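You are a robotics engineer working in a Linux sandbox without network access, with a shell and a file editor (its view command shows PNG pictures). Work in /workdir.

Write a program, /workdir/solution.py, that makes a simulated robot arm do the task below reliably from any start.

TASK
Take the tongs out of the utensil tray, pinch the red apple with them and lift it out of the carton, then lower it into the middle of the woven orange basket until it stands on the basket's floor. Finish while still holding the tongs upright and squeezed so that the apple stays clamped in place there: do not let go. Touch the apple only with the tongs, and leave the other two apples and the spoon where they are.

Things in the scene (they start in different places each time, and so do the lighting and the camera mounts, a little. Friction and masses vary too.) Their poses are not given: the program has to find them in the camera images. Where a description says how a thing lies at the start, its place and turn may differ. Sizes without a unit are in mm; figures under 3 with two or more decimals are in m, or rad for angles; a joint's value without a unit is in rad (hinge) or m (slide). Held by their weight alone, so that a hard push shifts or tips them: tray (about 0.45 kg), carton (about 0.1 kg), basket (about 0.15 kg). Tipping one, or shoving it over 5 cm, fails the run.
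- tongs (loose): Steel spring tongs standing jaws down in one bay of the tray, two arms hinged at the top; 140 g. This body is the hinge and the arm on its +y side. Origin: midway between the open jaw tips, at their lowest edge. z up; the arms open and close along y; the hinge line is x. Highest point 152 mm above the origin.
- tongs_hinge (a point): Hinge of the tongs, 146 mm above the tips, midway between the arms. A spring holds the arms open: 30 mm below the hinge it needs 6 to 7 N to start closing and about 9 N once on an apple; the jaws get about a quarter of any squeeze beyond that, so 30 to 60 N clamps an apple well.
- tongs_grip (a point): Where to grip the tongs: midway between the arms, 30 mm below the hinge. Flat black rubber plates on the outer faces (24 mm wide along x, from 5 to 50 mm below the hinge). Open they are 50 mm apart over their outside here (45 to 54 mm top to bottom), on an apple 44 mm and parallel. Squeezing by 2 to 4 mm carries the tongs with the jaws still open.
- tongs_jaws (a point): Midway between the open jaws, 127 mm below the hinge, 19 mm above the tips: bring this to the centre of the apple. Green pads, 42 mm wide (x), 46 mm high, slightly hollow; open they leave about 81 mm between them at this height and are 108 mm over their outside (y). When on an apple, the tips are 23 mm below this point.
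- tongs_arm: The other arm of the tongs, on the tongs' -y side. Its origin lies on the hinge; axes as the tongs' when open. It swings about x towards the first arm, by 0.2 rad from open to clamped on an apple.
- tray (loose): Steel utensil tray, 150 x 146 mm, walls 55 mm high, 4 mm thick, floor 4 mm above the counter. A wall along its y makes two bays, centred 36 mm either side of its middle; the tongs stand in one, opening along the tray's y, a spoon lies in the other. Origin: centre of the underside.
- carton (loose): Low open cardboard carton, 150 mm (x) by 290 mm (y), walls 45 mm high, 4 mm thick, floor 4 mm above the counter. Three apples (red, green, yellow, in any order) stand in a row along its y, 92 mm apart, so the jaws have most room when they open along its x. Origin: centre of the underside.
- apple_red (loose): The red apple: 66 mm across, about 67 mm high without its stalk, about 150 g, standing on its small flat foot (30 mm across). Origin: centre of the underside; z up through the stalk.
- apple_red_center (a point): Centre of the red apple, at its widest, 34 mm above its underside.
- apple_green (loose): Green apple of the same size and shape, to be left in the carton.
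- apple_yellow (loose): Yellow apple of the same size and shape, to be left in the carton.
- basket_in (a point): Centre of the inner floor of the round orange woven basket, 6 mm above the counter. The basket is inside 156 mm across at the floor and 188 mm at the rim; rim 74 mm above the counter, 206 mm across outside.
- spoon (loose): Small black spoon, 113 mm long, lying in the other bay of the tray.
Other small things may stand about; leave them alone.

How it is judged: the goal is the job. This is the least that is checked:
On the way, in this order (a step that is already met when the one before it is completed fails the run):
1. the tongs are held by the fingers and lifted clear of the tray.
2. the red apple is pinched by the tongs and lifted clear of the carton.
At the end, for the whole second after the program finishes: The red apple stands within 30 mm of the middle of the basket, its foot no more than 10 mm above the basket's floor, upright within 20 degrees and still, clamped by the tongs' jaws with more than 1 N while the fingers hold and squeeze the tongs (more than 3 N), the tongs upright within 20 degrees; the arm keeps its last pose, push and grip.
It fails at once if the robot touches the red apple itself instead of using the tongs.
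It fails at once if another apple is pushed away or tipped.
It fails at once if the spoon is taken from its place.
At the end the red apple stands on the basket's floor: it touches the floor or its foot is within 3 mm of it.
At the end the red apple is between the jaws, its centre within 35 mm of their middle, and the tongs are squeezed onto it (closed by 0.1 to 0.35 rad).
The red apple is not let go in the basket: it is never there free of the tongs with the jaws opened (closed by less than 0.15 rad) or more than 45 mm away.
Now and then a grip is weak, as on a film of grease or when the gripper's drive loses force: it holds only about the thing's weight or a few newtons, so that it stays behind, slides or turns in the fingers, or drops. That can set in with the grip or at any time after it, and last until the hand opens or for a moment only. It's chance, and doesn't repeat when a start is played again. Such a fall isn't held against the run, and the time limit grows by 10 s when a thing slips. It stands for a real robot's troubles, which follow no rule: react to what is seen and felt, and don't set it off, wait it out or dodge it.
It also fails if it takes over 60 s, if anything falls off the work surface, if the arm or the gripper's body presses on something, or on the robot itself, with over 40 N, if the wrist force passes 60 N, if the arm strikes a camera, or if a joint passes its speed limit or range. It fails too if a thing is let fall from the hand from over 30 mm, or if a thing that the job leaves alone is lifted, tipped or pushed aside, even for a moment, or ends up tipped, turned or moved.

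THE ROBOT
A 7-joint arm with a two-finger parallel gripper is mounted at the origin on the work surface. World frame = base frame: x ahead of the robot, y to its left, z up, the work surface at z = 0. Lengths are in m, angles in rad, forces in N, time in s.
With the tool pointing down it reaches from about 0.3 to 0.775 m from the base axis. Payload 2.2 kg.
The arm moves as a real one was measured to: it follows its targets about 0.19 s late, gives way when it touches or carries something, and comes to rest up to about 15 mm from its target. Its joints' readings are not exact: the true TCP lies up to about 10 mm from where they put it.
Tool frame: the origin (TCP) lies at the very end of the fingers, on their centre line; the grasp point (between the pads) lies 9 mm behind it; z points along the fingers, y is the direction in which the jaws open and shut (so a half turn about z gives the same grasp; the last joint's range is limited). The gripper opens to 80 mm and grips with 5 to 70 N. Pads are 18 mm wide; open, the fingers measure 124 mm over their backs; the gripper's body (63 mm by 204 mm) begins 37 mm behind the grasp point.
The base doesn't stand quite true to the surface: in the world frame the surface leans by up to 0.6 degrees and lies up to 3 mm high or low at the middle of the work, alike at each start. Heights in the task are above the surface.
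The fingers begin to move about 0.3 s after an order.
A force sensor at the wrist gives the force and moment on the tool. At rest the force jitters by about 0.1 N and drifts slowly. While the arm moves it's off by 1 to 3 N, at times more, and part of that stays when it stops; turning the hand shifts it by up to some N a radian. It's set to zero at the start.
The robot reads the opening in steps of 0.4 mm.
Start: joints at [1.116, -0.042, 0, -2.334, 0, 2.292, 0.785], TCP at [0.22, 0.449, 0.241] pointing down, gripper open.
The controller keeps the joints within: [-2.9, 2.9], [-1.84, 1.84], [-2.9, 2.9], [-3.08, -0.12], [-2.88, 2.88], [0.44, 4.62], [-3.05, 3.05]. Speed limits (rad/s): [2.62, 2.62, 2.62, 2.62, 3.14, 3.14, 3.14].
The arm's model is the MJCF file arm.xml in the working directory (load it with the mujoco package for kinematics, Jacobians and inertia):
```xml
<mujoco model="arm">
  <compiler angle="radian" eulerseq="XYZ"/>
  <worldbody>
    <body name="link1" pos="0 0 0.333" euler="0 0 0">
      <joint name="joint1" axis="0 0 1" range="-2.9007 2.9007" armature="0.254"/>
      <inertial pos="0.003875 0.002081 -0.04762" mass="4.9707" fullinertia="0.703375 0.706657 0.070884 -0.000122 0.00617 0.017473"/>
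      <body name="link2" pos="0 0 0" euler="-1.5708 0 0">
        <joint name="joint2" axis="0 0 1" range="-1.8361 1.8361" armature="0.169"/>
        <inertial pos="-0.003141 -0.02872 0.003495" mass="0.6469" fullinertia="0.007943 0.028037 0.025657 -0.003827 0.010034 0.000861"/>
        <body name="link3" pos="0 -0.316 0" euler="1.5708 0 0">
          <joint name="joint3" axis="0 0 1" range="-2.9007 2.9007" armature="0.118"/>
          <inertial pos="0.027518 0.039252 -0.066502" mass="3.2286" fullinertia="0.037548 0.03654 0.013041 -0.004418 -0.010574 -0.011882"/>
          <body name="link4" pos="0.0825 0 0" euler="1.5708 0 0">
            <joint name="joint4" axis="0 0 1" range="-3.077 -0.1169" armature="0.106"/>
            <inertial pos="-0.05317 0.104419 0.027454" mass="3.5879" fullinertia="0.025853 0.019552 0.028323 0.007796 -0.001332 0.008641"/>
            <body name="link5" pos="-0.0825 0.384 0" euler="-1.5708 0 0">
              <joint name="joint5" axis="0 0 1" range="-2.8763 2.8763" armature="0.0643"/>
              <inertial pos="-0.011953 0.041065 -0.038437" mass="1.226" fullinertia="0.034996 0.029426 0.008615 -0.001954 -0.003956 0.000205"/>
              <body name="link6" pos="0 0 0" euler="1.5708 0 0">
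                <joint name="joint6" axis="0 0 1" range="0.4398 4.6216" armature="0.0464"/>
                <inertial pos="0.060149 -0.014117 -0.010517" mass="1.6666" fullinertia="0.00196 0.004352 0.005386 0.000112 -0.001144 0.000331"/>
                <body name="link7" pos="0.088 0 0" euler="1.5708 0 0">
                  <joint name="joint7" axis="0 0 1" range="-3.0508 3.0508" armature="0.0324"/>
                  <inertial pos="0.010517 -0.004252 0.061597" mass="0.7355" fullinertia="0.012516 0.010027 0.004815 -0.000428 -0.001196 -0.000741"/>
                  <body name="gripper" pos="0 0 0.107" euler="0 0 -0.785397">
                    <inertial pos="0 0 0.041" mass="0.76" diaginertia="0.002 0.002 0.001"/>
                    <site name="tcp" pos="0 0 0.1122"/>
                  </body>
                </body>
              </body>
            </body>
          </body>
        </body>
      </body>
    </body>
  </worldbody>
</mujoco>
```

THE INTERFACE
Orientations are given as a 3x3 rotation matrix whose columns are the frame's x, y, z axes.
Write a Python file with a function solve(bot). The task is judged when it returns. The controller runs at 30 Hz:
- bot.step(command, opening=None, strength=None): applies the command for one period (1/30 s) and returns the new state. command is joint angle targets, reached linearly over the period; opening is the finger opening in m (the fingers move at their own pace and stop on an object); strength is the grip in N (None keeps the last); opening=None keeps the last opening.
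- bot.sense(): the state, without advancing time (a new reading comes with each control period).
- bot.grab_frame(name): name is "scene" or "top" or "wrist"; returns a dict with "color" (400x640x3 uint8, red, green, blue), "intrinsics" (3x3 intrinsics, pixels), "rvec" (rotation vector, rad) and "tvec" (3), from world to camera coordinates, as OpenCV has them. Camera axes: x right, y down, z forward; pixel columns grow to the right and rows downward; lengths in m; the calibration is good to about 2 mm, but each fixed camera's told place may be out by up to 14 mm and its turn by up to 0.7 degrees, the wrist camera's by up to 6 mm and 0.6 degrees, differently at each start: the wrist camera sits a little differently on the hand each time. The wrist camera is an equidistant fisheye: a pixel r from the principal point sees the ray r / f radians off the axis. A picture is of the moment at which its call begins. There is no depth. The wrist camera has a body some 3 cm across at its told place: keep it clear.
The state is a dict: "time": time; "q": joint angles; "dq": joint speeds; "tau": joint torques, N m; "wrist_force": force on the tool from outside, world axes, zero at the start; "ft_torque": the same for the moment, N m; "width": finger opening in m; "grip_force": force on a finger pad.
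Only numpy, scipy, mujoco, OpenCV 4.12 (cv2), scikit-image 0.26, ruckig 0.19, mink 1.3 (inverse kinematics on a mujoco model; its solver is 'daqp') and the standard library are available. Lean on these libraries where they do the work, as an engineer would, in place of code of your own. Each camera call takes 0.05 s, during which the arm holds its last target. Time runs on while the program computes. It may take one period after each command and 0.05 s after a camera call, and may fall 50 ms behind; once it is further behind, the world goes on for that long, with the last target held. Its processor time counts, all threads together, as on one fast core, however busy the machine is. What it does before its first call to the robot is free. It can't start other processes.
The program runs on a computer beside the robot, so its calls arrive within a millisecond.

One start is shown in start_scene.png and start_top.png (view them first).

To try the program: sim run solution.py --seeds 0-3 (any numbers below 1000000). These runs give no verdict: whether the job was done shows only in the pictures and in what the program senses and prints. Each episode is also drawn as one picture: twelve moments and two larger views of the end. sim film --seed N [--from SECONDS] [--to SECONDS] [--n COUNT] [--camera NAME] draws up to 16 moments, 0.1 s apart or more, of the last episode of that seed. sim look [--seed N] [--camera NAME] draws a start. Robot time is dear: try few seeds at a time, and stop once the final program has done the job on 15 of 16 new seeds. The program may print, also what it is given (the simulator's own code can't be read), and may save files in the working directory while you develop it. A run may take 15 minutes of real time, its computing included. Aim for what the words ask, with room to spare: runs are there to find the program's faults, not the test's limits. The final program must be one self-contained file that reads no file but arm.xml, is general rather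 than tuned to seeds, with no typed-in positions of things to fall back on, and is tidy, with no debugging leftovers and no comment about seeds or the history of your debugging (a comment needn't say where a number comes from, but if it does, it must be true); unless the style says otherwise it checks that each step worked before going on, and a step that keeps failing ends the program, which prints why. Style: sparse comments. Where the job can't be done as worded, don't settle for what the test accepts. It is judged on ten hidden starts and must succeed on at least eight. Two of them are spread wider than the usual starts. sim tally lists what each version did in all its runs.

View /workdir/start_scene.png

View /workdir/start_top.png

```bash
cd /workdir; ls -la; sim --help; nproc
```

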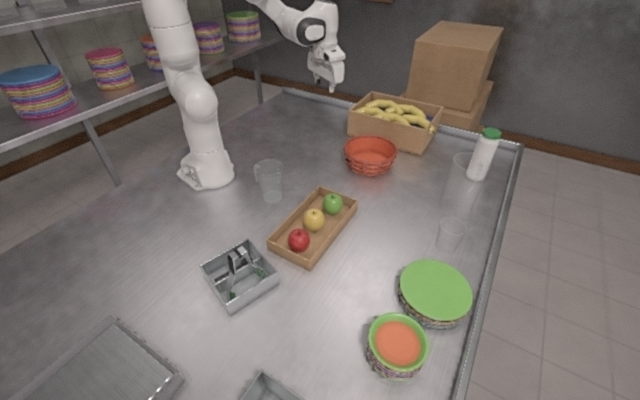

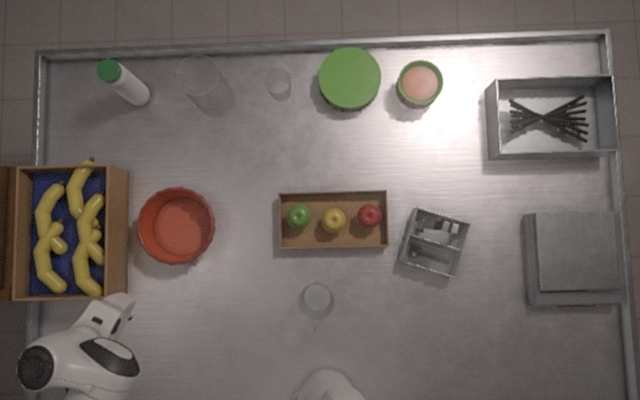

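```text
total 652
drwxr-xr-x  3 agent agent   4096 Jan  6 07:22 .
drwxr-xr-x 23 root  root    4096 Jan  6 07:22 ..
-rw-r--r--  1 agent agent   2539 Jan  1  1970 arm.xml
drwxr-xr-x  2 agent agent   4096 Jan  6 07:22 pics
-rw-r--r--  1 agent agent 322364 Jan  1  1970 start_scene.png
-rw-r--r--  1 agent agent 324463 Jan  1  1970 start_top.png
usage: sim [-h] {run,look,film,tally} ...

positional arguments:
  {run,look,film,tally}

options:
  -h, --help            show this help message and exit
4
```

```bash
cd /workdir; for c in run look film tally; do sim $c --help; done; for s in 1 2 3 4 5 6; do sim look --seed $s --camera top; done; sim look --seed 1; ls pics
```

```text
usage: sim run [-h] [--seeds SEEDS] [--film] program

positional arguments:
  program

options:
  -h, --help     show this help message and exit
  --seeds SEEDS
  --film
usage: sim look [-h] [--seed SEED] [--camera CAMERA]

options:
  -h, --help       show this help message and exit
  --seed SEED
  --camera CAMERA
usage: sim film [-h] [--seed SEED] [--from START] [--to STOP] [--n N]
                [--camera CAMERA]

options:
  -h, --help       show this help message and exit
  --seed SEED
  --from START
  --to STOP
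  --n N
  --camera CAMERA
usage: sim tally [-h] [program]

positional arguments:
  program

options:
  -h, --help  show this help message and exit
picture: /workdir/pics/look_1.png
picture: /workdir/pics/look_2.png
picture: /workdir/pics/look_3.png
picture: /workdir/pics/look_4.png
picture: /workdir/pics/look_5.png
picture: /workdir/pics/look_6.png
picture: /workdir/pics/look_7.png
look_1.png
look_2.png
look_3.png
look_4.png
look_5.png
look_6.png
look_7.png
```

```bash
cd /workdir; python -c "
import cv2,numpy as np
im=[cv2.imread(f'pics/look_{i}.png') for i in range(1,8)]
print([i.shape for i in im])
cv2.imwrite('m.png',np.vstack([np.hstack(im[i:i+2]) for i in (0,2,4)]))"
```

View /workdir/m.png

```text
[(400, 640, 3), (400, 640, 3), (400, 640, 3), (400, 640, 3), (400, 640, 3), (400, 640, 3), (400, 640, 3)]
```

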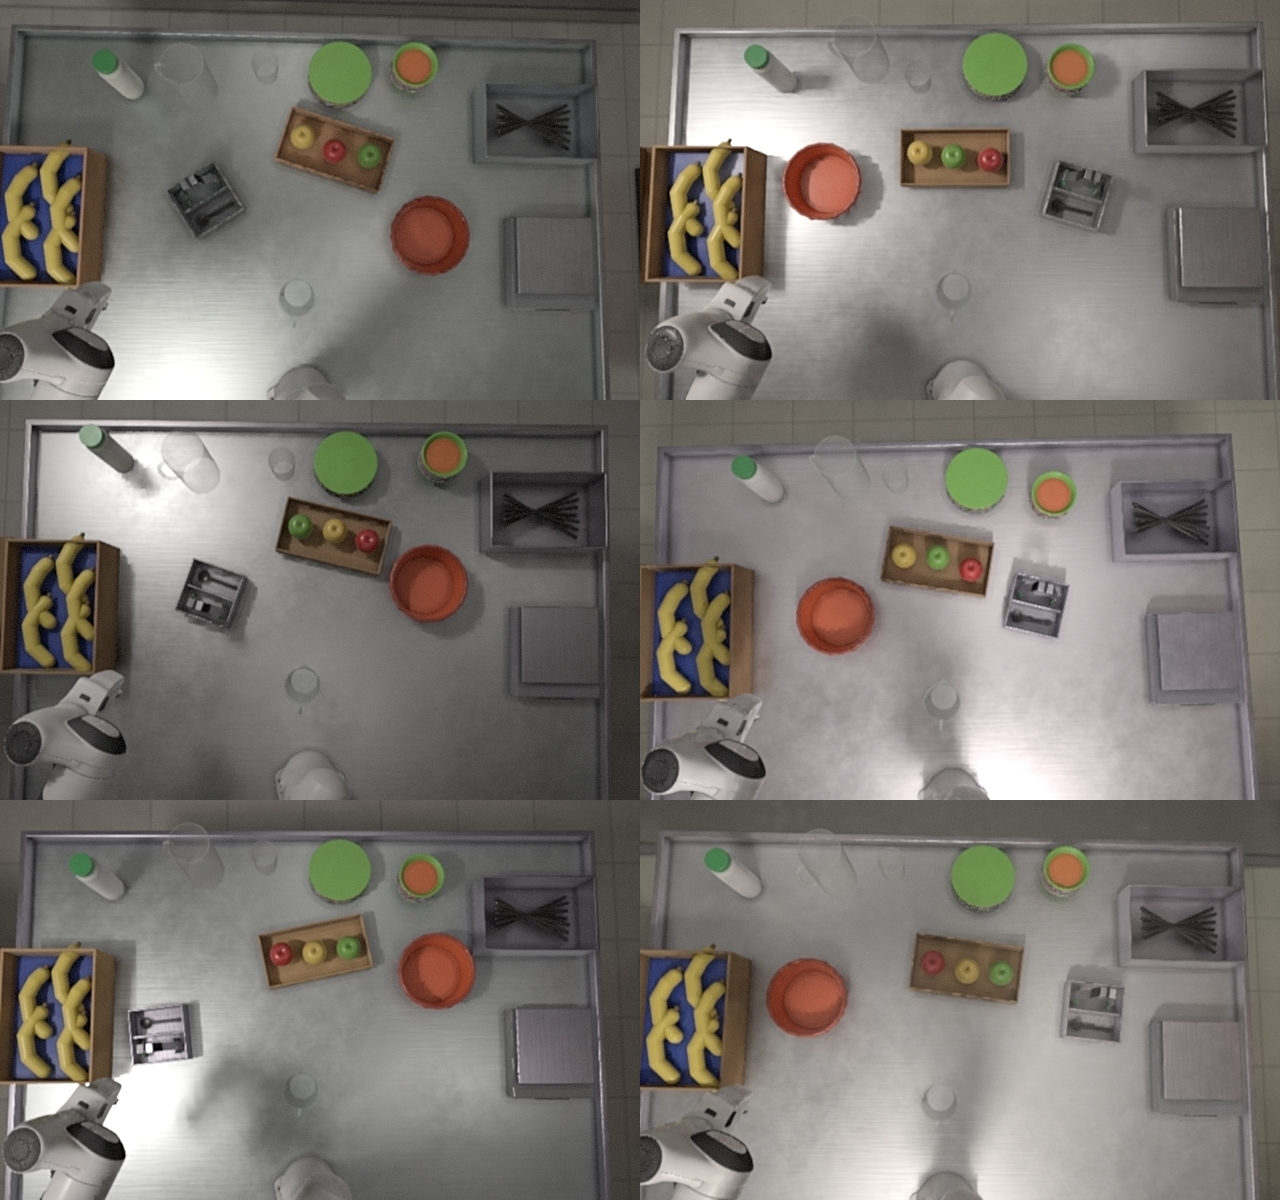

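```bash
mkdir -p /workdir/dev /workdir/data; cd /workdir; cat > dev/probe.py <<'E'
import numpy as np, mujoco, pickle, time, cv2, os
from scipy.spatial.transform import Rotation as Rot
m=mujoco.MjModel.from_xml_path('arm.xml'); d=mujoco.MjData(m)
def fk(q):
    d.qpos[:]=q; mujoco.mj_kinematics(m,d); mujoco.mj_comPos(m,d)
    return d.site_xpos[0].copy(), d.site_xmat[0].reshape(3,3).copy()
def ik(p,R,q):
    q=q.copy()
    for i in range(30):
        pp,RR=fk(q); e=np.r_[p-pp,Rot.from_matrix(R@RR.T).as_rotvec()]
        if np.abs(e).max()<1e-6: break
        J=np.zeros((6,7)); mujoco.mj_jacSite(m,d,J[:3],J[3:],0); J[:,2]=0
        q+=J.T@np.linalg.solve(J@J.T+1e-6*np.eye(6),e)
    return q
def down(a): return Rot.from_euler('z',a).as_matrix()@np.diag([1,-1,-1.])
def solve(bot):
    s=bot.sense(); q=np.array(s['q']); out=[]; log=[]
    def snap(n):
        f=bot.grab_frame(n); f['name']=n; f['s']=bot.sense(); out.append(f)
    for n in ('top','scene','wrist'): snap(n)
    p,R=fk(q); print(p,R); yaw=np.arctan2(R[1,0],R[0,0])
    for tp,ty,T in [((.42,.3,.33),0,2),((.47,0,.33),0,2),((.42,-.25,.33),0,2),((.45,-.25,.25),0,1.),((.45,-.25,.25),-1.2,1.5)]:
        tp=np.array(tp); n=int(T*30)
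        for i in range(n+30):
            u=min(1,(i+1)/n); u=u**3*(10-15*u+6*u*u)
            q=ik(p+(tp-p)*u,down(yaw+(ty-yaw)*u),q); s=bot.step(q); log.append((q,s))
        p,yaw=tp,ty
        pp,RR=fk(s['q']); print(np.round((pp-p)*1000,1),np.round(Rot.from_matrix(RR@down(yaw).T).as_rotvec(),4),np.round(np.array(s['q'])-q,4),np.round(s['wrist_force'],2))
        snap('wrist')
    snap('top')
    for w in (0.05,0.02):
        for i in range(30): s=bot.step(q,w,20); log.append((q,s))
        snap('wrist')
    pickle.dump((out,log),open('data/probe_%d.pkl'%(int(out[0]['color'].sum())%10000),'wb'))
E
time sim run dev/probe.py --seeds 2-3; ls data
```

```text
seed 2: ran (17.35 s)
  peaks (forces smoothed over 0.04 s; joint_speed as a share of its limit): {'wrist_N': 0.82, 'joint_speed': 0.46}
  printed:
    [0.21906528 0.44801444 0.23986581] [[ 4.39273428e-01  8.98352364e-01 -1.37285483e-03]
     [ 8.98347987e-01 -4.39275574e-01 -2.80433134e-03]
     [-3.12233928e-03 -1.43313176e-06 -9.99995125e-01]]
    [-2.7 -2.1 -5.4] [ 0.007  -0.0088  0.0112] [ 0.0058 -0.0119 -0.0062 -0.0304 -0.      0.0298 -0.0115] [-0.97 -0.68 -0.  ]
    [-0.2  1.2 -5.3] [ 0.0017  0.0009 -0.0129] [ 0.0096  0.0049 -0.0073 -0.009  -0.      0.0131  0.0155] [-1.07 -0.52  0.07]
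    [-3.   3.8 -4.6] [ 0.0002 -0.0024 -0.0124] [ 0.0108 -0.0108 -0.0073 -0.024  -0.      0.0152  0.016 ] [-1.   -0.77 -0.05]
    [-5.4 -0.3 -4.6] [0.0092 0.0162 0.0081] [-0.0057  0.0029  0.     -0.0049  0.     -0.0108 -0.0138] [-1.1  -0.74  0.09]
    [-5.4 -0.3 -4.6] [0.0092 0.0161 0.0088] [-0.0056  0.0029  0.     -0.0049  0.     -0.0107 -0.0144] [-2.31 -0.09  0.19]
seed 3: ran (17.35 s)
  peaks (forces smoothed over 0.04 s; joint_speed as a share of its limit): {'wrist_N': 0.82, 'joint_speed': 0.46}
  printed:
    [0.21906659 0.44801287 0.23986561] [[ 4.39282487e-01  8.98347926e-01 -1.37866037e-03]
     [ 8.98343546e-01 -4.39284650e-01 -2.80513742e-03]
     [-3.12561372e-03 -6.26290413e-06 -9.99995115e-01]]
    [-2.7 -2.1 -5.4] [ 0.007  -0.0088  0.0112] [ 0.0058 -0.0119 -0.0062 -0.0304 -0.      0.0298 -0.0115] [ 0.2  -1.08 -0.29]
    [-0.2  1.2 -5.3] [ 0.0017  0.0009 -0.0129] [ 0.0096  0.0049 -0.0073 -0.009  -0.      0.0131  0.0155] [ 0.33 -0.89 -0.14]
    [-3.   3.8 -4.6] [ 0.0002 -0.0024 -0.0124] [ 0.0108 -0.0108 -0.0073 -0.024  -0.      0.0152  0.016 ] [ 0.07 -0.92 -0.27]
    [-5.4 -0.3 -4.6] [0.0092 0.0162 0.0081] [-0.0057  0.0029  0.     -0.0049  0.     -0.0108 -0.0138] [ 0.09 -1.   -0.17]
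    [-5.4 -0.3 -4.6] [0.0092 0.0161 0.0088] [-0.0056  0.0029  0.     -0.0049  0.     -0.0107 -0.0144] [-0.69 -1.78 -0.21]
seed 2 drawn, picture: /workdir/pics/film_2_2.png
seed 3 drawn, picture: /workdir/pics/film_2_3.png
2 run
probe_7184.pkl
probe_7459.pkl

real	0m43.283s
user	0m0.051s
sys	0m0.012s
```

```bash
cd /workdir; cat > dev/v.py <<'E'
import pickle,cv2,numpy as np,sys
sys.path.insert(0,'dev'); from probe import *
np.set_printoptions(precision=4,suppress=True,linewidth=150)
for k,fn in enumerate(['7184','7459']):
    out,log=pickle.load(open(f'data/probe_{fn}.pkl','rb'))
    for f in out:
        R=cv2.Rodrigues(np.array(f['rvec']))[0]; c=-R.T@f['tvec']
        if f['name']=='wrist':
            p,Rt=fk(f['s']['q']); print('wrist',Rt.T@(c-p),Rot.from_matrix(Rt.T@R.T).as_rotvec())
        else: print(f['name'],c,R[2],np.array(f['intrinsics']).ravel())
    print(f['intrinsics'],(Rt.T@R.T), f['s'])
    w=[f['color'][...,::-1] for f in out if f['name']=='wrist']
    cv2.imwrite(f'm{k}.png',np.vstack([np.hstack(w[i:i+2]) for i in (0,2,4,6)]))
E
python dev/v.py
```

View /workdir/m0.png

View /workdir/m1.png

```text
top [ 0.3891 -0.0225  1.2494] [ 0.0788  0.0371 -0.9962] [460.8491   0.     314.5974   0.     460.8491 204.9691   0.       0.       1.    ]
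scene [ 0.8153 -0.6138  0.7018] [-0.3635  0.6849 -0.6315] [316.3277   0.     318.8266   0.     316.3277 195.0617   0.       0.       1.    ]
wrist [ 0.0828  0.021  -0.0917] [-0.3096 -0.3103  1.5483]
wrist [ 0.0828  0.021  -0.0917] [-0.3096 -0.3103  1.5483]
wrist [ 0.0828  0.021  -0.0917] [-0.3096 -0.3103  1.5483]
wrist [ 0.0828  0.021  -0.0917] [-0.3096 -0.3103  1.5483]
wrist [ 0.0828  0.021  -0.0917] [-0.3096 -0.3103  1.5483]
wrist [ 0.0828  0.021  -0.0917] [-0.3096 -0.3103  1.5483]
top [ 0.3891 -0.0225  1.2494] [ 0.0788  0.0371 -0.9962] [460.8491   0.     314.5974   0.     460.8491 204.9691   0.       0.       1.    ]
wrist [ 0.0828  0.021  -0.0917] [-0.3096 -0.3103  1.5483]
wrist [ 0.0828  0.021  -0.0917] [-0.3096 -0.3103  1.5483]
[[309.7069   0.     323.9513]
 [  0.     309.7069 200.4193]
 [  0.       0.       1.    ]] [[ 0.0001 -0.9229 -0.3849]
 [ 1.      0.0003 -0.0004]
 [ 0.0005 -0.3849  0.9229]] {'time': 16.05, 'q': array([-0.5128, -0.0108,  0.0001, -2.2797,  0.    ,  2.2503,  1.4639]), 'dq': array([-0.0012, -0.0007,  0.001 , -0.0005, -0.0008,  0.    , -0.0006]), 'tau': array([  0.6024, -29.1529,   0.3574,  22.4327,   0.5997,   3.0431,   0.3195]), 'wrist_force': array([-2.2597,  0.0466,  0.1532]), 'ft_torque': array([-0.0125, -0.082 , -0.0061]), 'grip_force': 0.0, 'width': 0.019889999999999998}
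top [ 0.4172 -0.0256  1.2806] [ 0.0388  0.006  -0.9992] [460.8491   0.     314.5974   0.     460.8491 204.9691   0.       0.       1.    ]
scene [ 0.8349 -0.6122  0.703 ] [-0.3834  0.6634 -0.6426] [316.3277   0.     318.8266   0.     316.3277 195.0617   0.       0.       1.    ]
wrist [ 0.0828  0.021  -0.0917] [-0.3096 -0.3103  1.5483]
wrist [ 0.0828  0.021  -0.0917] [-0.3096 -0.3103  1.5483]
wrist [ 0.0828  0.021  -0.0917] [-0.3096 -0.3103  1.5483]
wrist [ 0.0828  0.021  -0.0917] [-0.3096 -0.3103  1.5483]
wrist [ 0.0828  0.021  -0.0917] [-0.3096 -0.3103  1.5483]
wrist [ 0.0828  0.021  -0.0917] [-0.3096 -0.3103  1.5483]
top [ 0.4172 -0.0256  1.2806] [ 0.0388  0.006  -0.9992] [460.8491   0.     314.5974   0.     460.8491 204.9691   0.       0.       1.    ]
wrist [ 0.0828  0.021  -0.0917] [-0.3096 -0.3103  1.5483]
wrist [ 0.0828  0.021  -0.0917] [-0.3096 -0.3103  1.5483]
[[309.7069   0.     323.9513]
 [  0.     309.7069 200.4193]
 [  0.       0.       1.    ]] [[ 0.0001 -0.9229 -0.3849]
 [ 1.      0.0003 -0.0004]
 [ 0.0005 -0.3849  0.9229]] {'time': 16.05, 'q': array([-0.5128, -0.0108,  0.0001, -2.2797,  0.    ,  2.2503,  1.4639]), 'dq': array([ 0.0003, -0.0018, -0.0001,  0.0003, -0.0019,  0.0027, -0.0005]), 'tau': array([  0.6014, -29.1431,   0.3608,  22.4201,   0.5976,   3.0405,   0.3176]), 'wrist_force': array([-0.6041, -1.7071, -0.2466]), 'ft_torque': array([-0.0444, -0.063 ,  0.0001]), 'grip_force': 0.0, 'width': 0.019889999999999998}
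```

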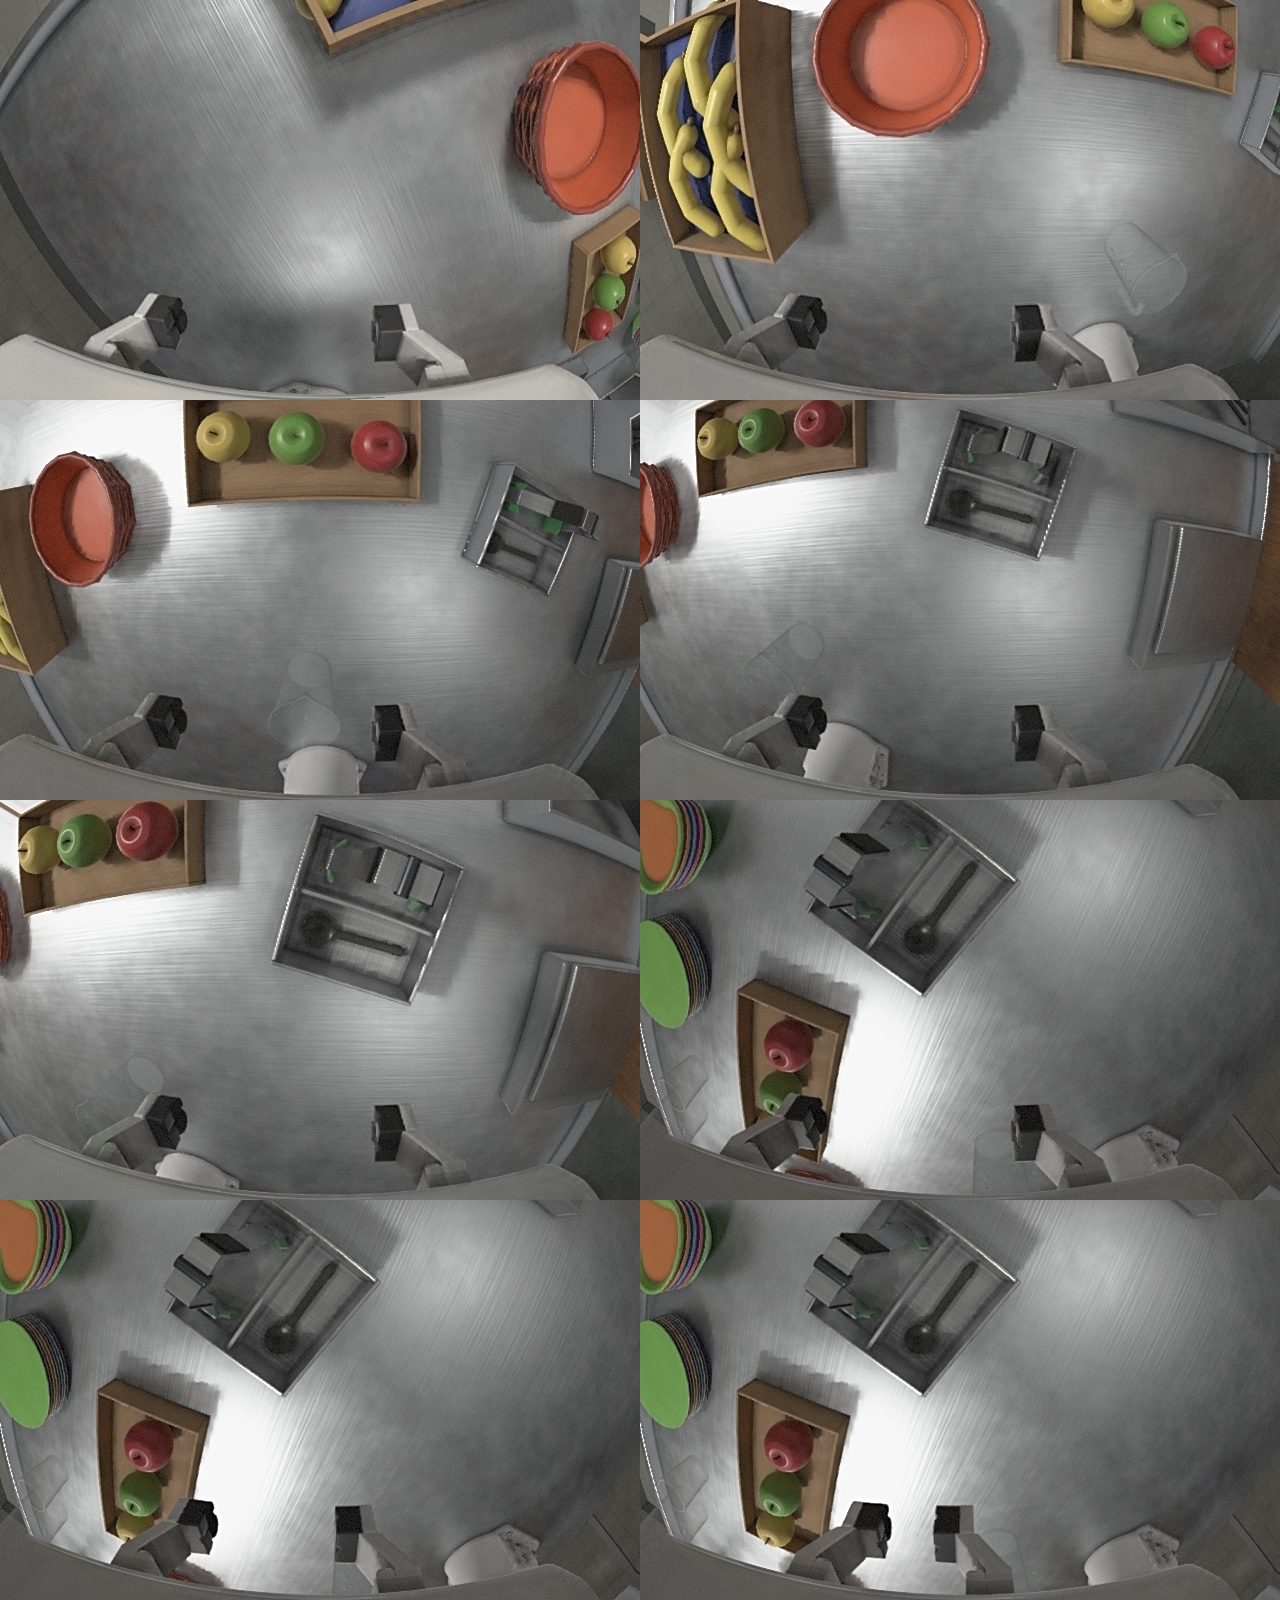

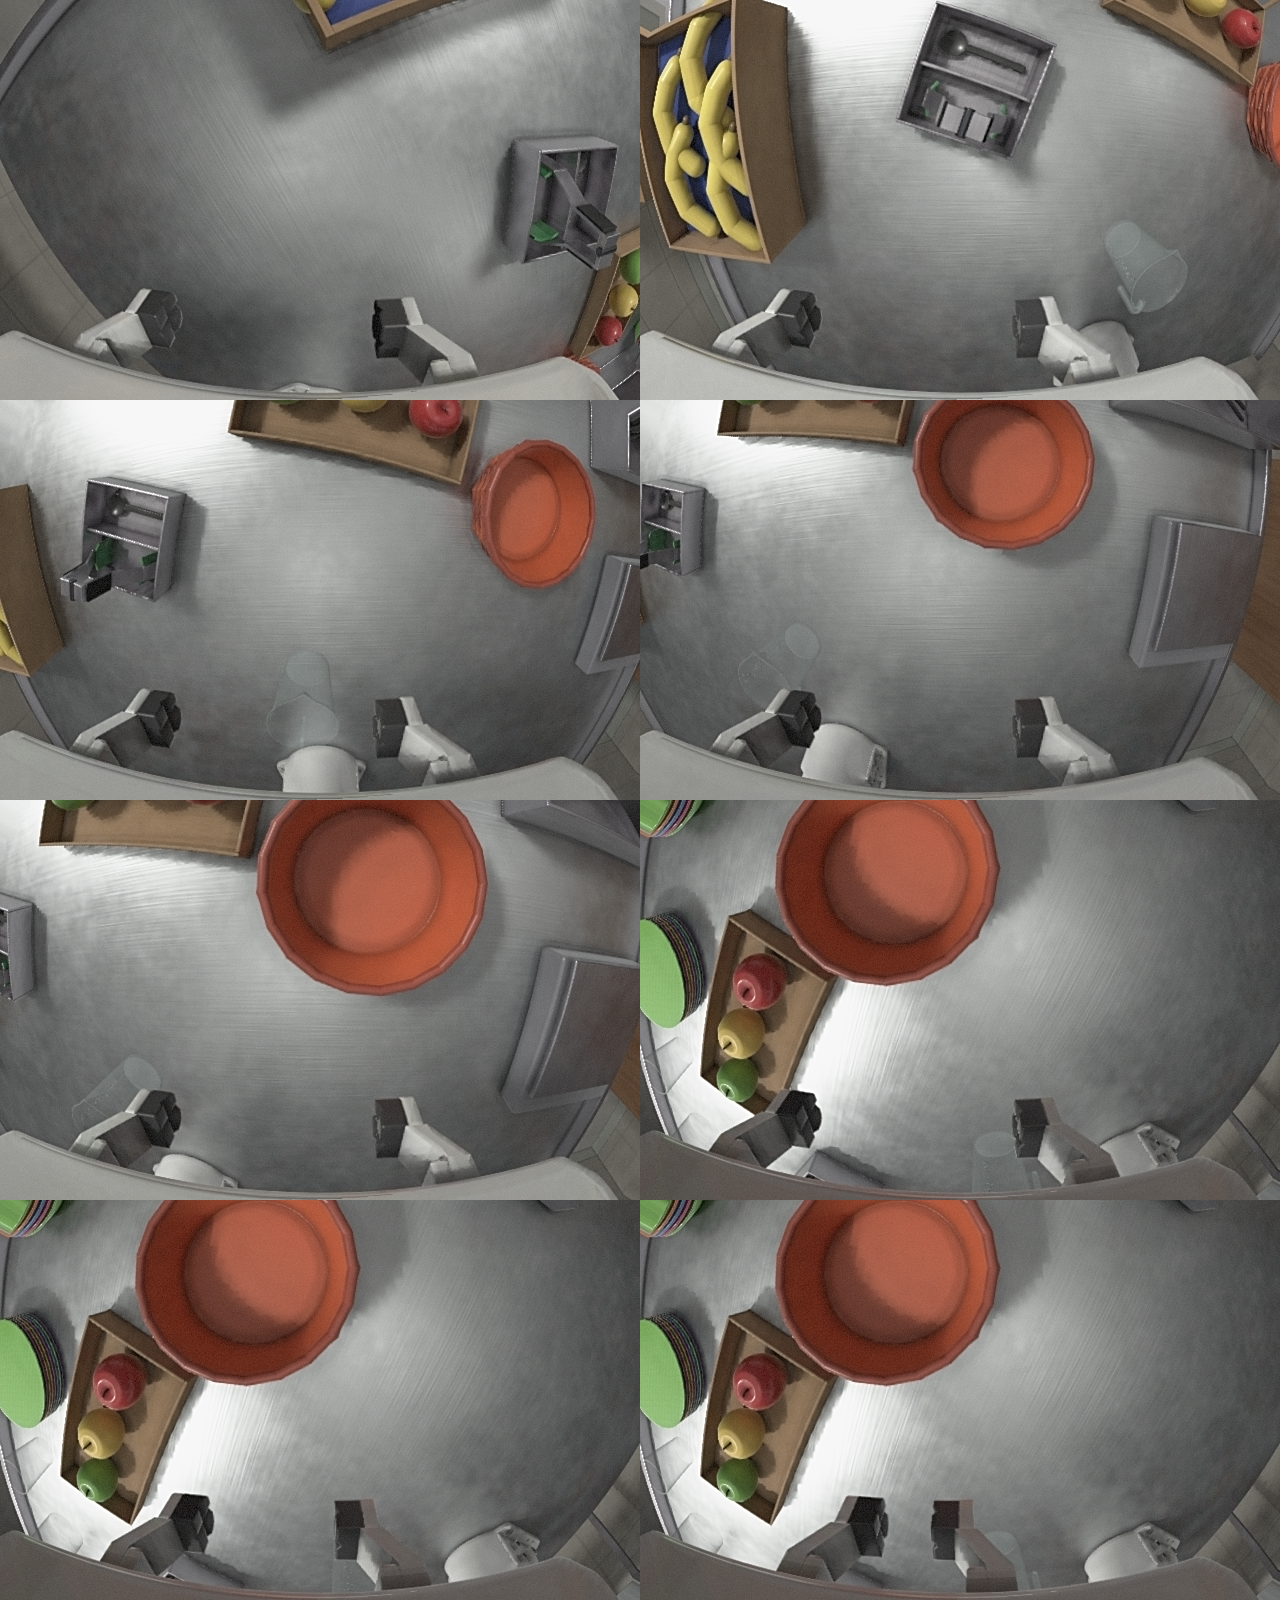

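```bash
cd /workdir; mkdir -p data/look; for s in $(seq 10 49); do f=$(sim look --seed $s --camera top | sed 's/picture: //'); mv $f data/look/top_$s.png; done; python - <<'E'
import pickle,cv2,numpy as np
a=pickle.load(open('data/probe_7184.pkl','rb'))[0]; b=pickle.load(open('data/probe_7459.pkl','rb'))[0]
def z(f,x,y,w=160,h=120,k=4): return cv2.resize(f['color'][y:y+h,x:x+w,::-1],None,fx=k,fy=k,interpolation=cv2.INTER_CUBIC)
t=[z(a[6],310,10),z(a[7],150,10),z(b[2],480,150),z(a[4],460,60),z(a[6],70,275),z(a[6],340,275),z(b[6],70,275),z(b[6],340,275)]
im=np.vstack([np.hstack(t[i:i+2]) for i in (0,2,4,6)])
cv2.imwrite('m0.png',(255*(im/255.)**.7).astype('uint8'))
im=[cv2.resize(cv2.imread(f'data/look/top_{i}.png'),None,fx=.5,fy=.5,interpolation=cv2.INTER_AREA) for i in range(10,50)]
cv2.imwrite('m1.png',np.vstack([np.hstack(im[i:i+5]) for i in range(0,40,5)]))
E
```

View /workdir/m0.png

View /workdir/m1.png

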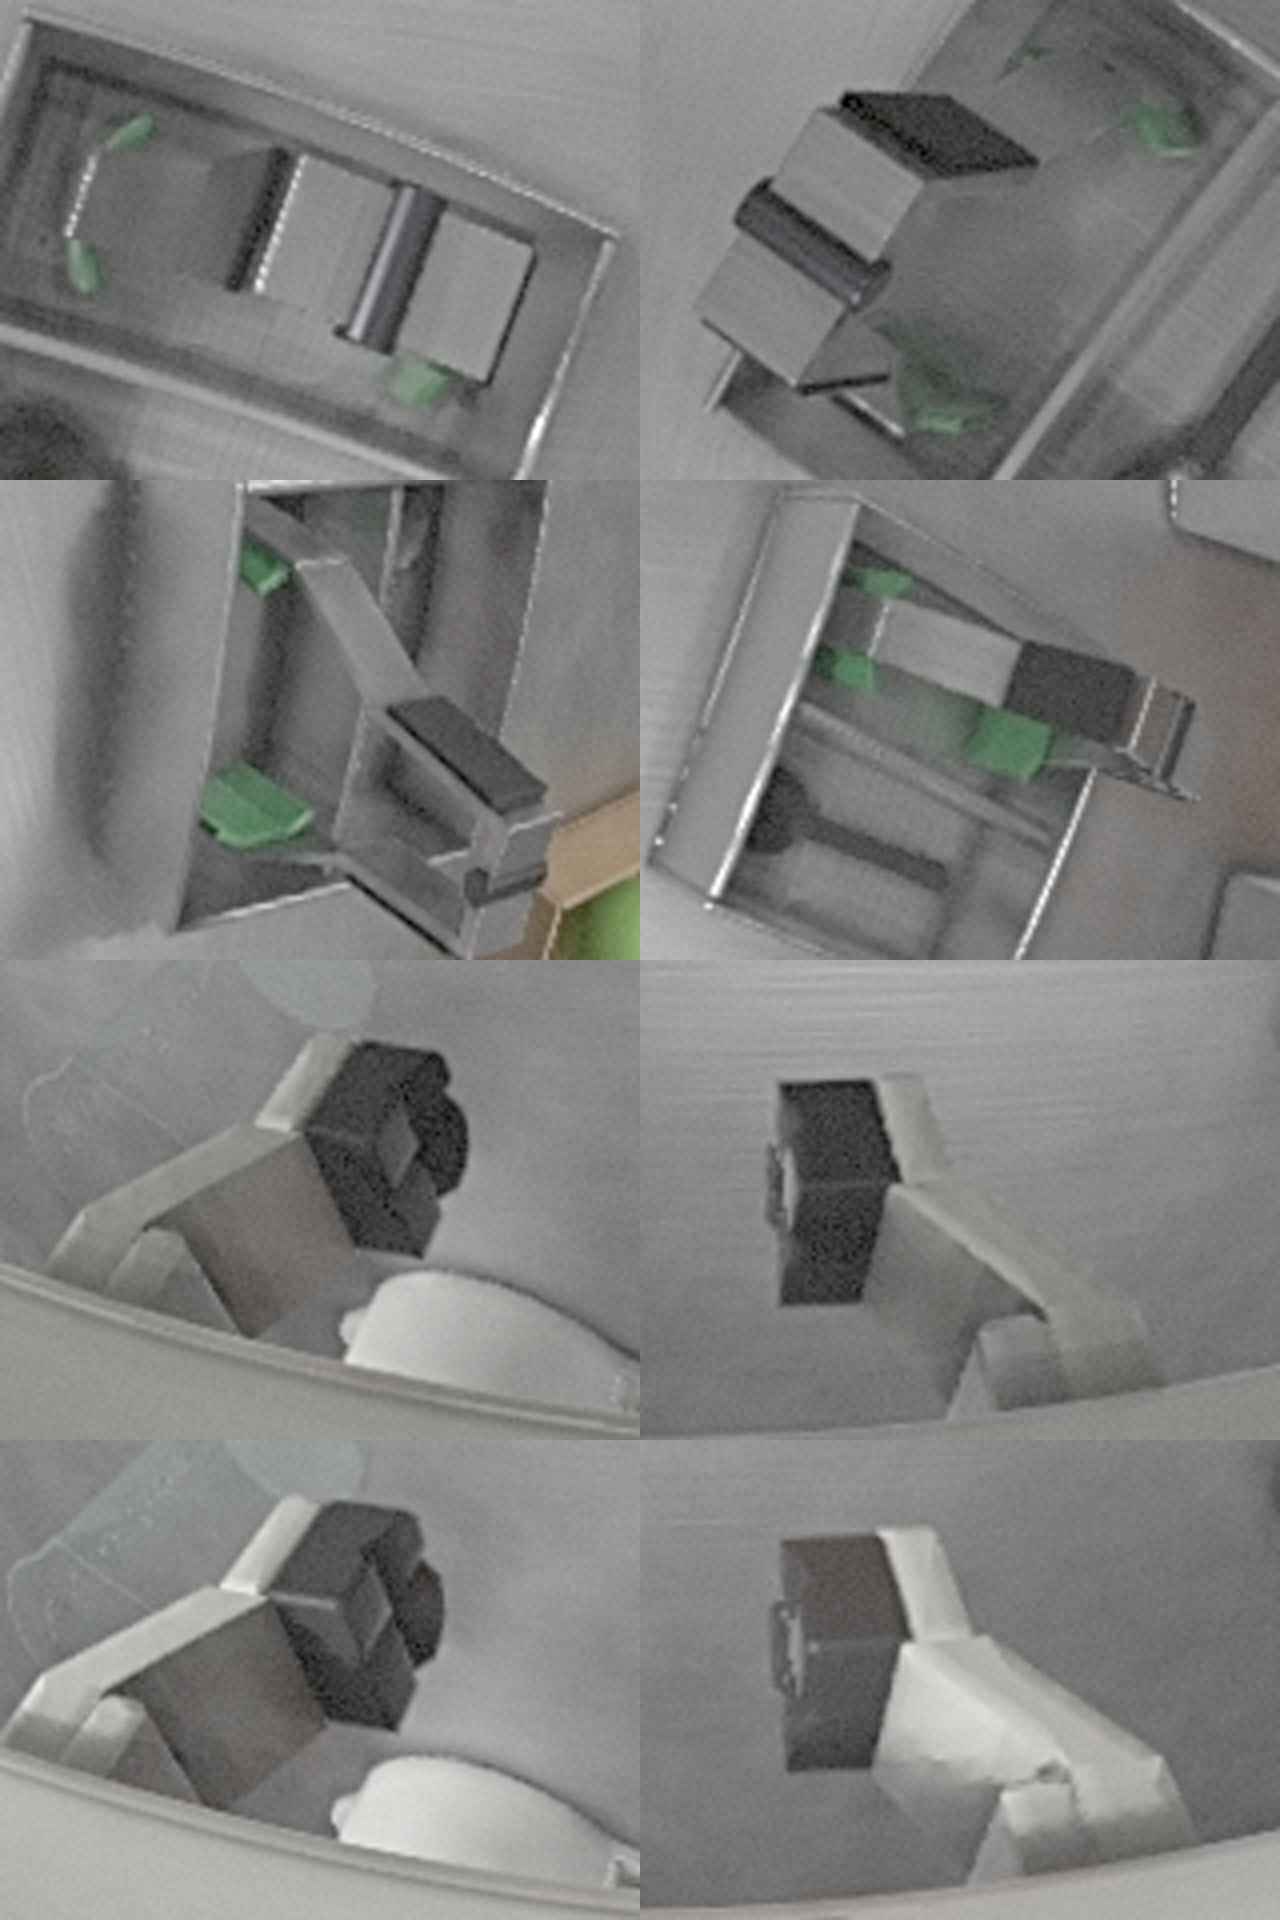

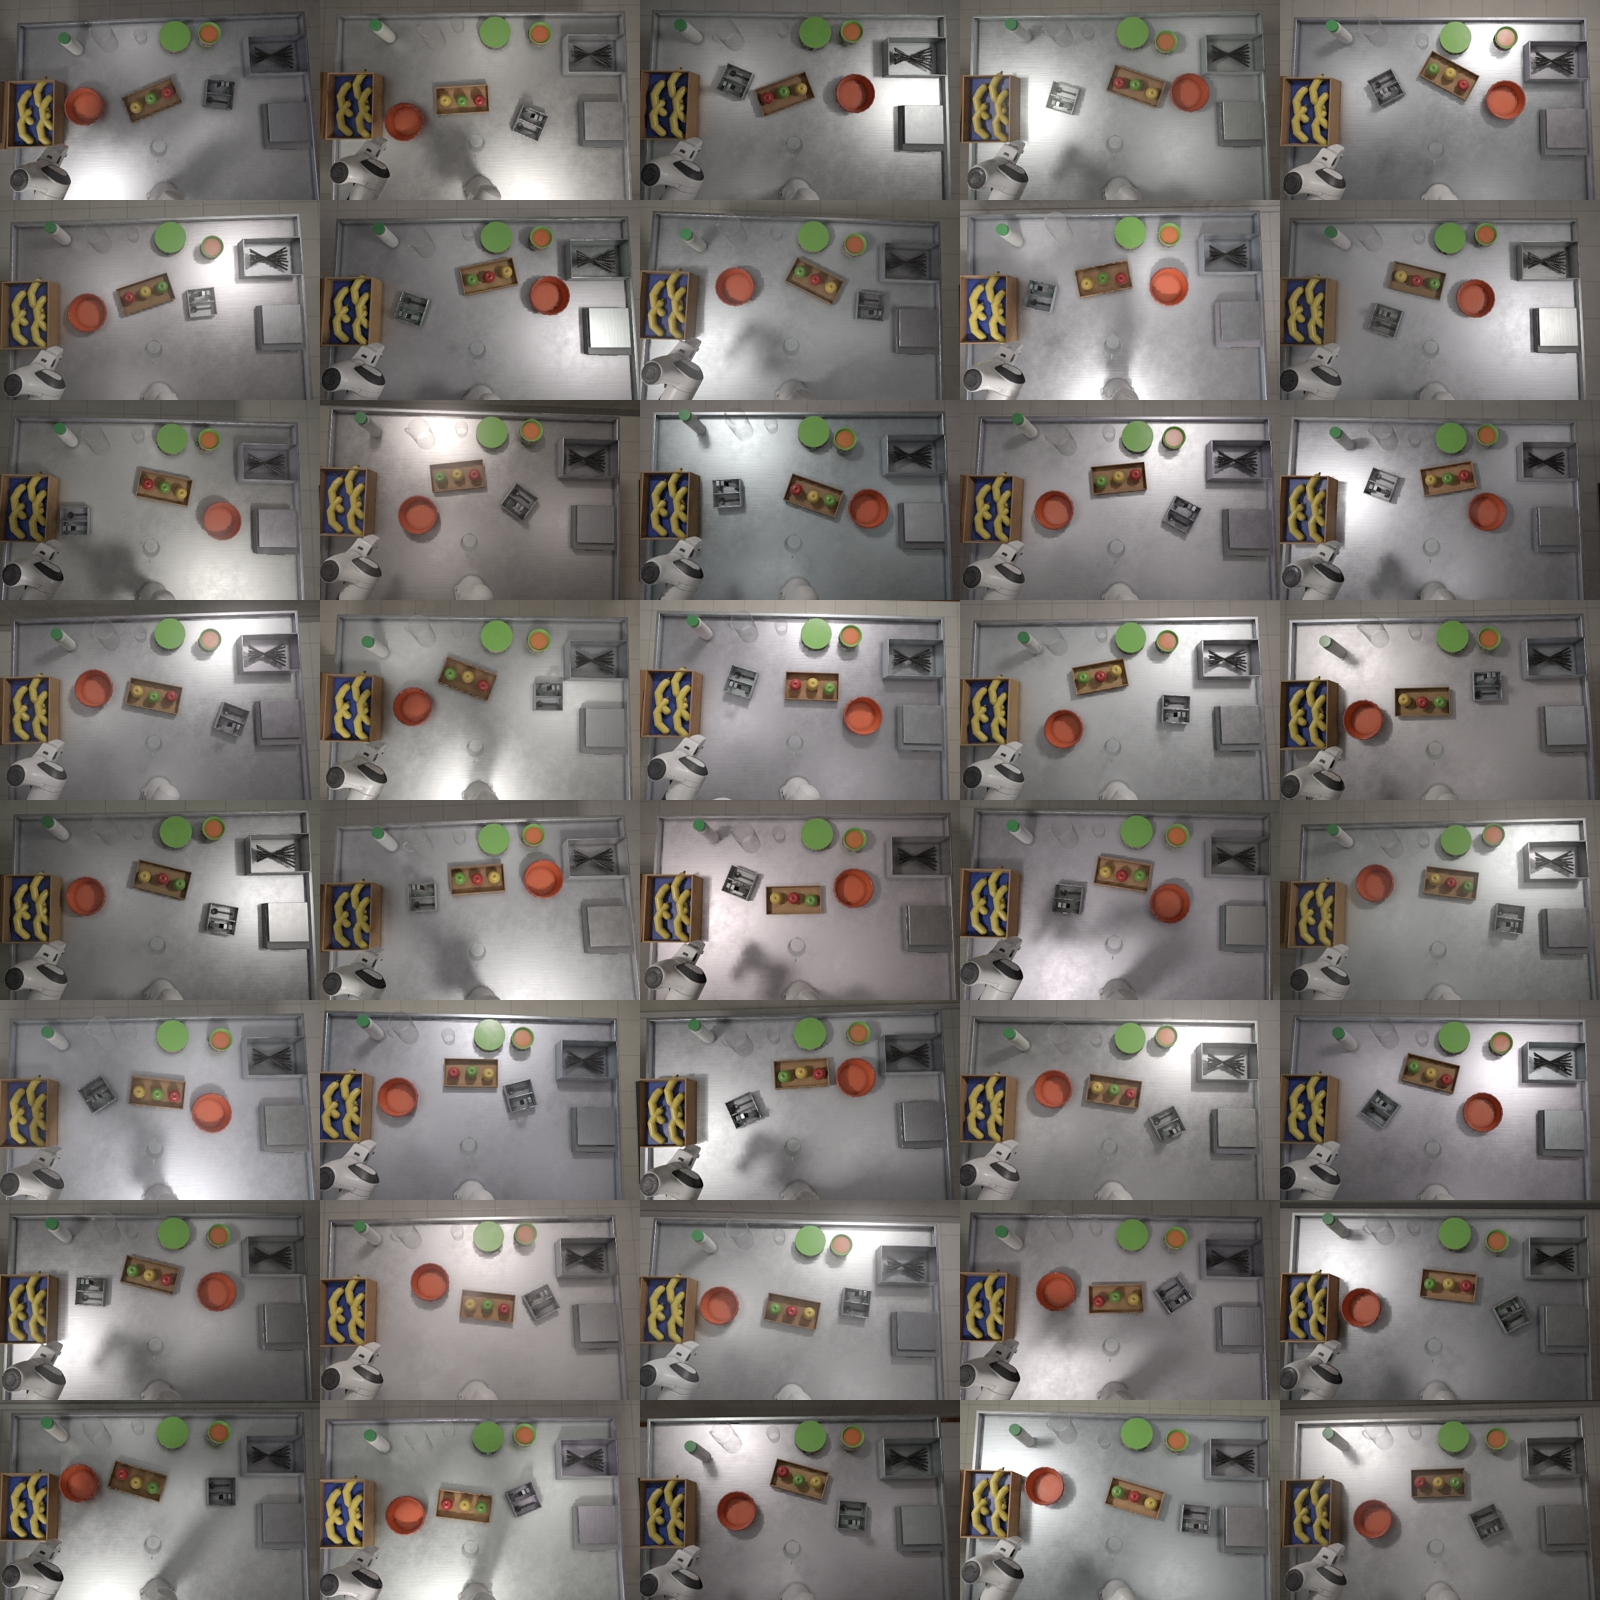

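```bash
cd /workdir; python -c "import matplotlib" ; cat > dev/plot.py <<'E'
import numpy as np, cv2
def plot(panels,fn,W=1300,H=170):
    ims=[]
    for name,t,Y in panels:
        Y=np.asarray(Y,float).reshape(len(t),-1); t=np.asarray(t); im=np.full((H,W,3),255,np.uint8)
        lo,hi=Y.min(),Y.max()+1e-9
        X=(t-t[0])/(t[-1]-t[0])*(W-1)
        for s in range(int(t[0])+1,int(t[-1])+1):
            x=int((s-t[0])/(t[-1]-t[0])*(W-1)); cv2.line(im,(x,0),(x,H),(225,)*3); cv2.putText(im,str(s),(x,H-3),0,.35,(0,0,0))
        y0=int((hi)/(hi-lo)*(H-10)+5); cv2.line(im,(0,y0),(W,y0),(180,)*3)
        for k,c in zip(range(Y.shape[1]),[(0,0,255),(0,160,0),(255,0,0),(0,0,0),(200,0,200),(0,180,200),(200,180,0)]):
            cv2.polylines(im,[np.c_[X,(hi-Y[:,k])/(hi-lo)*(H-10)+5].astype(np.int32)],False,c,1,cv2.LINE_AA)
        cv2.putText(im,f'{name} [{lo:.4g},{hi:.4g}]',(5,14),0,.5,(0,0,0)); im[-1]=0; ims.append(im)
    cv2.imwrite(fn,np.vstack(ims))
E
python - <<'E'
import sys,pickle; sys.path.insert(0,'dev'); from plot import *
out,log=pickle.load(open('data/probe_7184.pkl','rb'))
t=np.array([s['time'] for q,s in log]); c=np.array([q for q,s in log]); q=np.array([s['q'] for _,s in log])
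cd=np.array([np.interp(t-.19,t,c[:,j]) for j in range(7)]).T
plot([(f'j{j+1} err vs delayed; vel/50',t,np.c_[q[:,j]-cd[:,j],np.gradient(cd[:,j],t)/50]) for j in range(7)]+[('F',t,[s['wrist_force'] for _,s in log]),('w',t,[s['width'] for _,s in log])],'m0.png')
E
```

View /workdir/m0.png

```text
Traceback (most recent call last):
  File "<string>", line 1, in <module>
    import matplotlib
ModuleNotFoundError: No module named 'matplotlib'
```

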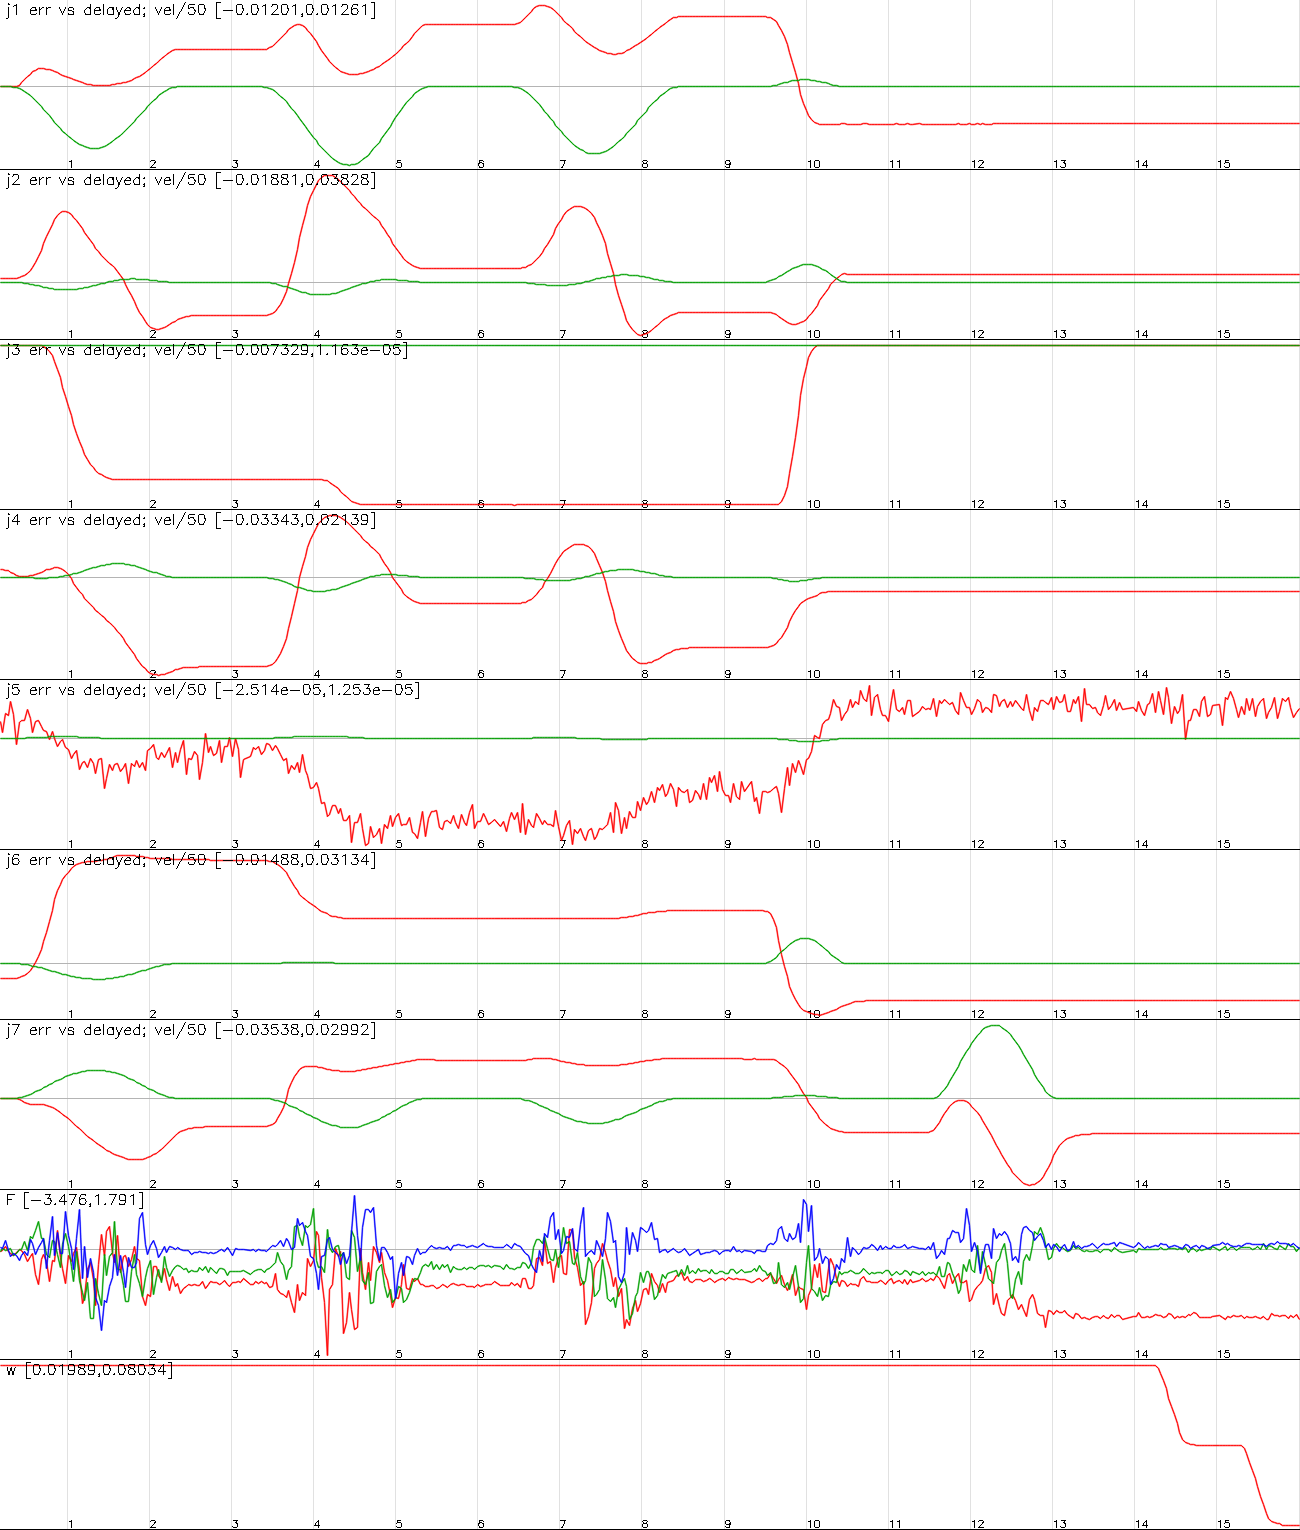

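```bash
cd /workdir; cat > dev/sur.py <<'E'
import numpy as np, mujoco, pickle
class Sur:
    def __init__(s,x,q0,load=0):
        s.m=m=mujoco.MjModel.from_xml_path('/workdir/arm.xml'); m.opt.gravity[:]=0; m.opt.timestep=1/300; s.d=mujoco.MjData(m)
        m.dof_frictionloss[:]=np.abs(x[:7]); m.dof_solimp[:,:2]=.999; m.dof_solref[:,0]=.007; s.x=x; s.d.qpos[:]=q0; s.h=[(-1,q0),(0,q0)]; s.load=load
    def step(s,c):
        m,d,x=s.m,s.d,s.x; s.h=s.h[-12:]+[(d.time+1/30,np.array(c))]; T=np.array([a for a,_ in s.h]); C=np.array([a for _,a in s.h]); J=np.zeros((6,7))
        for i in range(10):
            mujoco.mj_step1(m,d); mujoco.mj_jacBody(m,d,J[:3],J[3:],8)
            u=np.interp(d.time-x[7],T,np.arange(len(T))); k=min(int(u),len(T)-2); c=C[k]+(C[k+1]-C[k])*(u-k)
            K=np.diag([40,30,50,25,35,25,10.])*x[8]+J.T@np.diag([750*x[9]]*3+[15*x[10]]*3)@J
            D=np.diag([4,6,5,5,3,2,1.])*x[11]+J.T@np.diag([37*x[12]]*3+[2*x[13]]*3)@J
            d.qfrc_applied[:]=K@(c-d.qpos)-D@d.qvel+J[2]*(x[14]-s.load)+d.qfrc_bias
            mujoco.mj_step2(m,d)
        return d.qpos.copy()
if __name__=='__main__':
    from scipy.optimize import least_squares
    out,log=pickle.load(open('data/probe_7184.pkl','rb')); log=log[:400]
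    q=np.array([s['q'] for _,s in log])
    def r(x):
        S=Sur(x,q[0]); return (np.array([S.step(c) for c,_ in log])-q).ravel()
    x=np.array([1,1,1,1.3,.8,.5,.35,.06,1,1,1,1,1,1,-1.])
    f=least_squares(lambda x:np.r_[r(x),(x[8]-1)*.1],x,diff_step=1e-2,x_scale=np.abs(x),max_nfev=20); print(f.x.round(3),f.fun[:-1].reshape(-1,7).std(0)); np.save('data/sur.npy',f.x)
E
time python dev/sur.py
```

```text
[ 0.9    1.043  0.717  0.856 44.027  0.832  0.492  0.075  1.006  0.663
  1.961  1.216  1.174  1.72  -3.276] [6.09096989e-04 7.61223865e-04 6.52918734e-04 6.62130691e-04
 2.12895411e-05 6.29101610e-04 7.14733288e-04]

real	0m25.549s
user	0m27.111s
sys	0m0.224s
```

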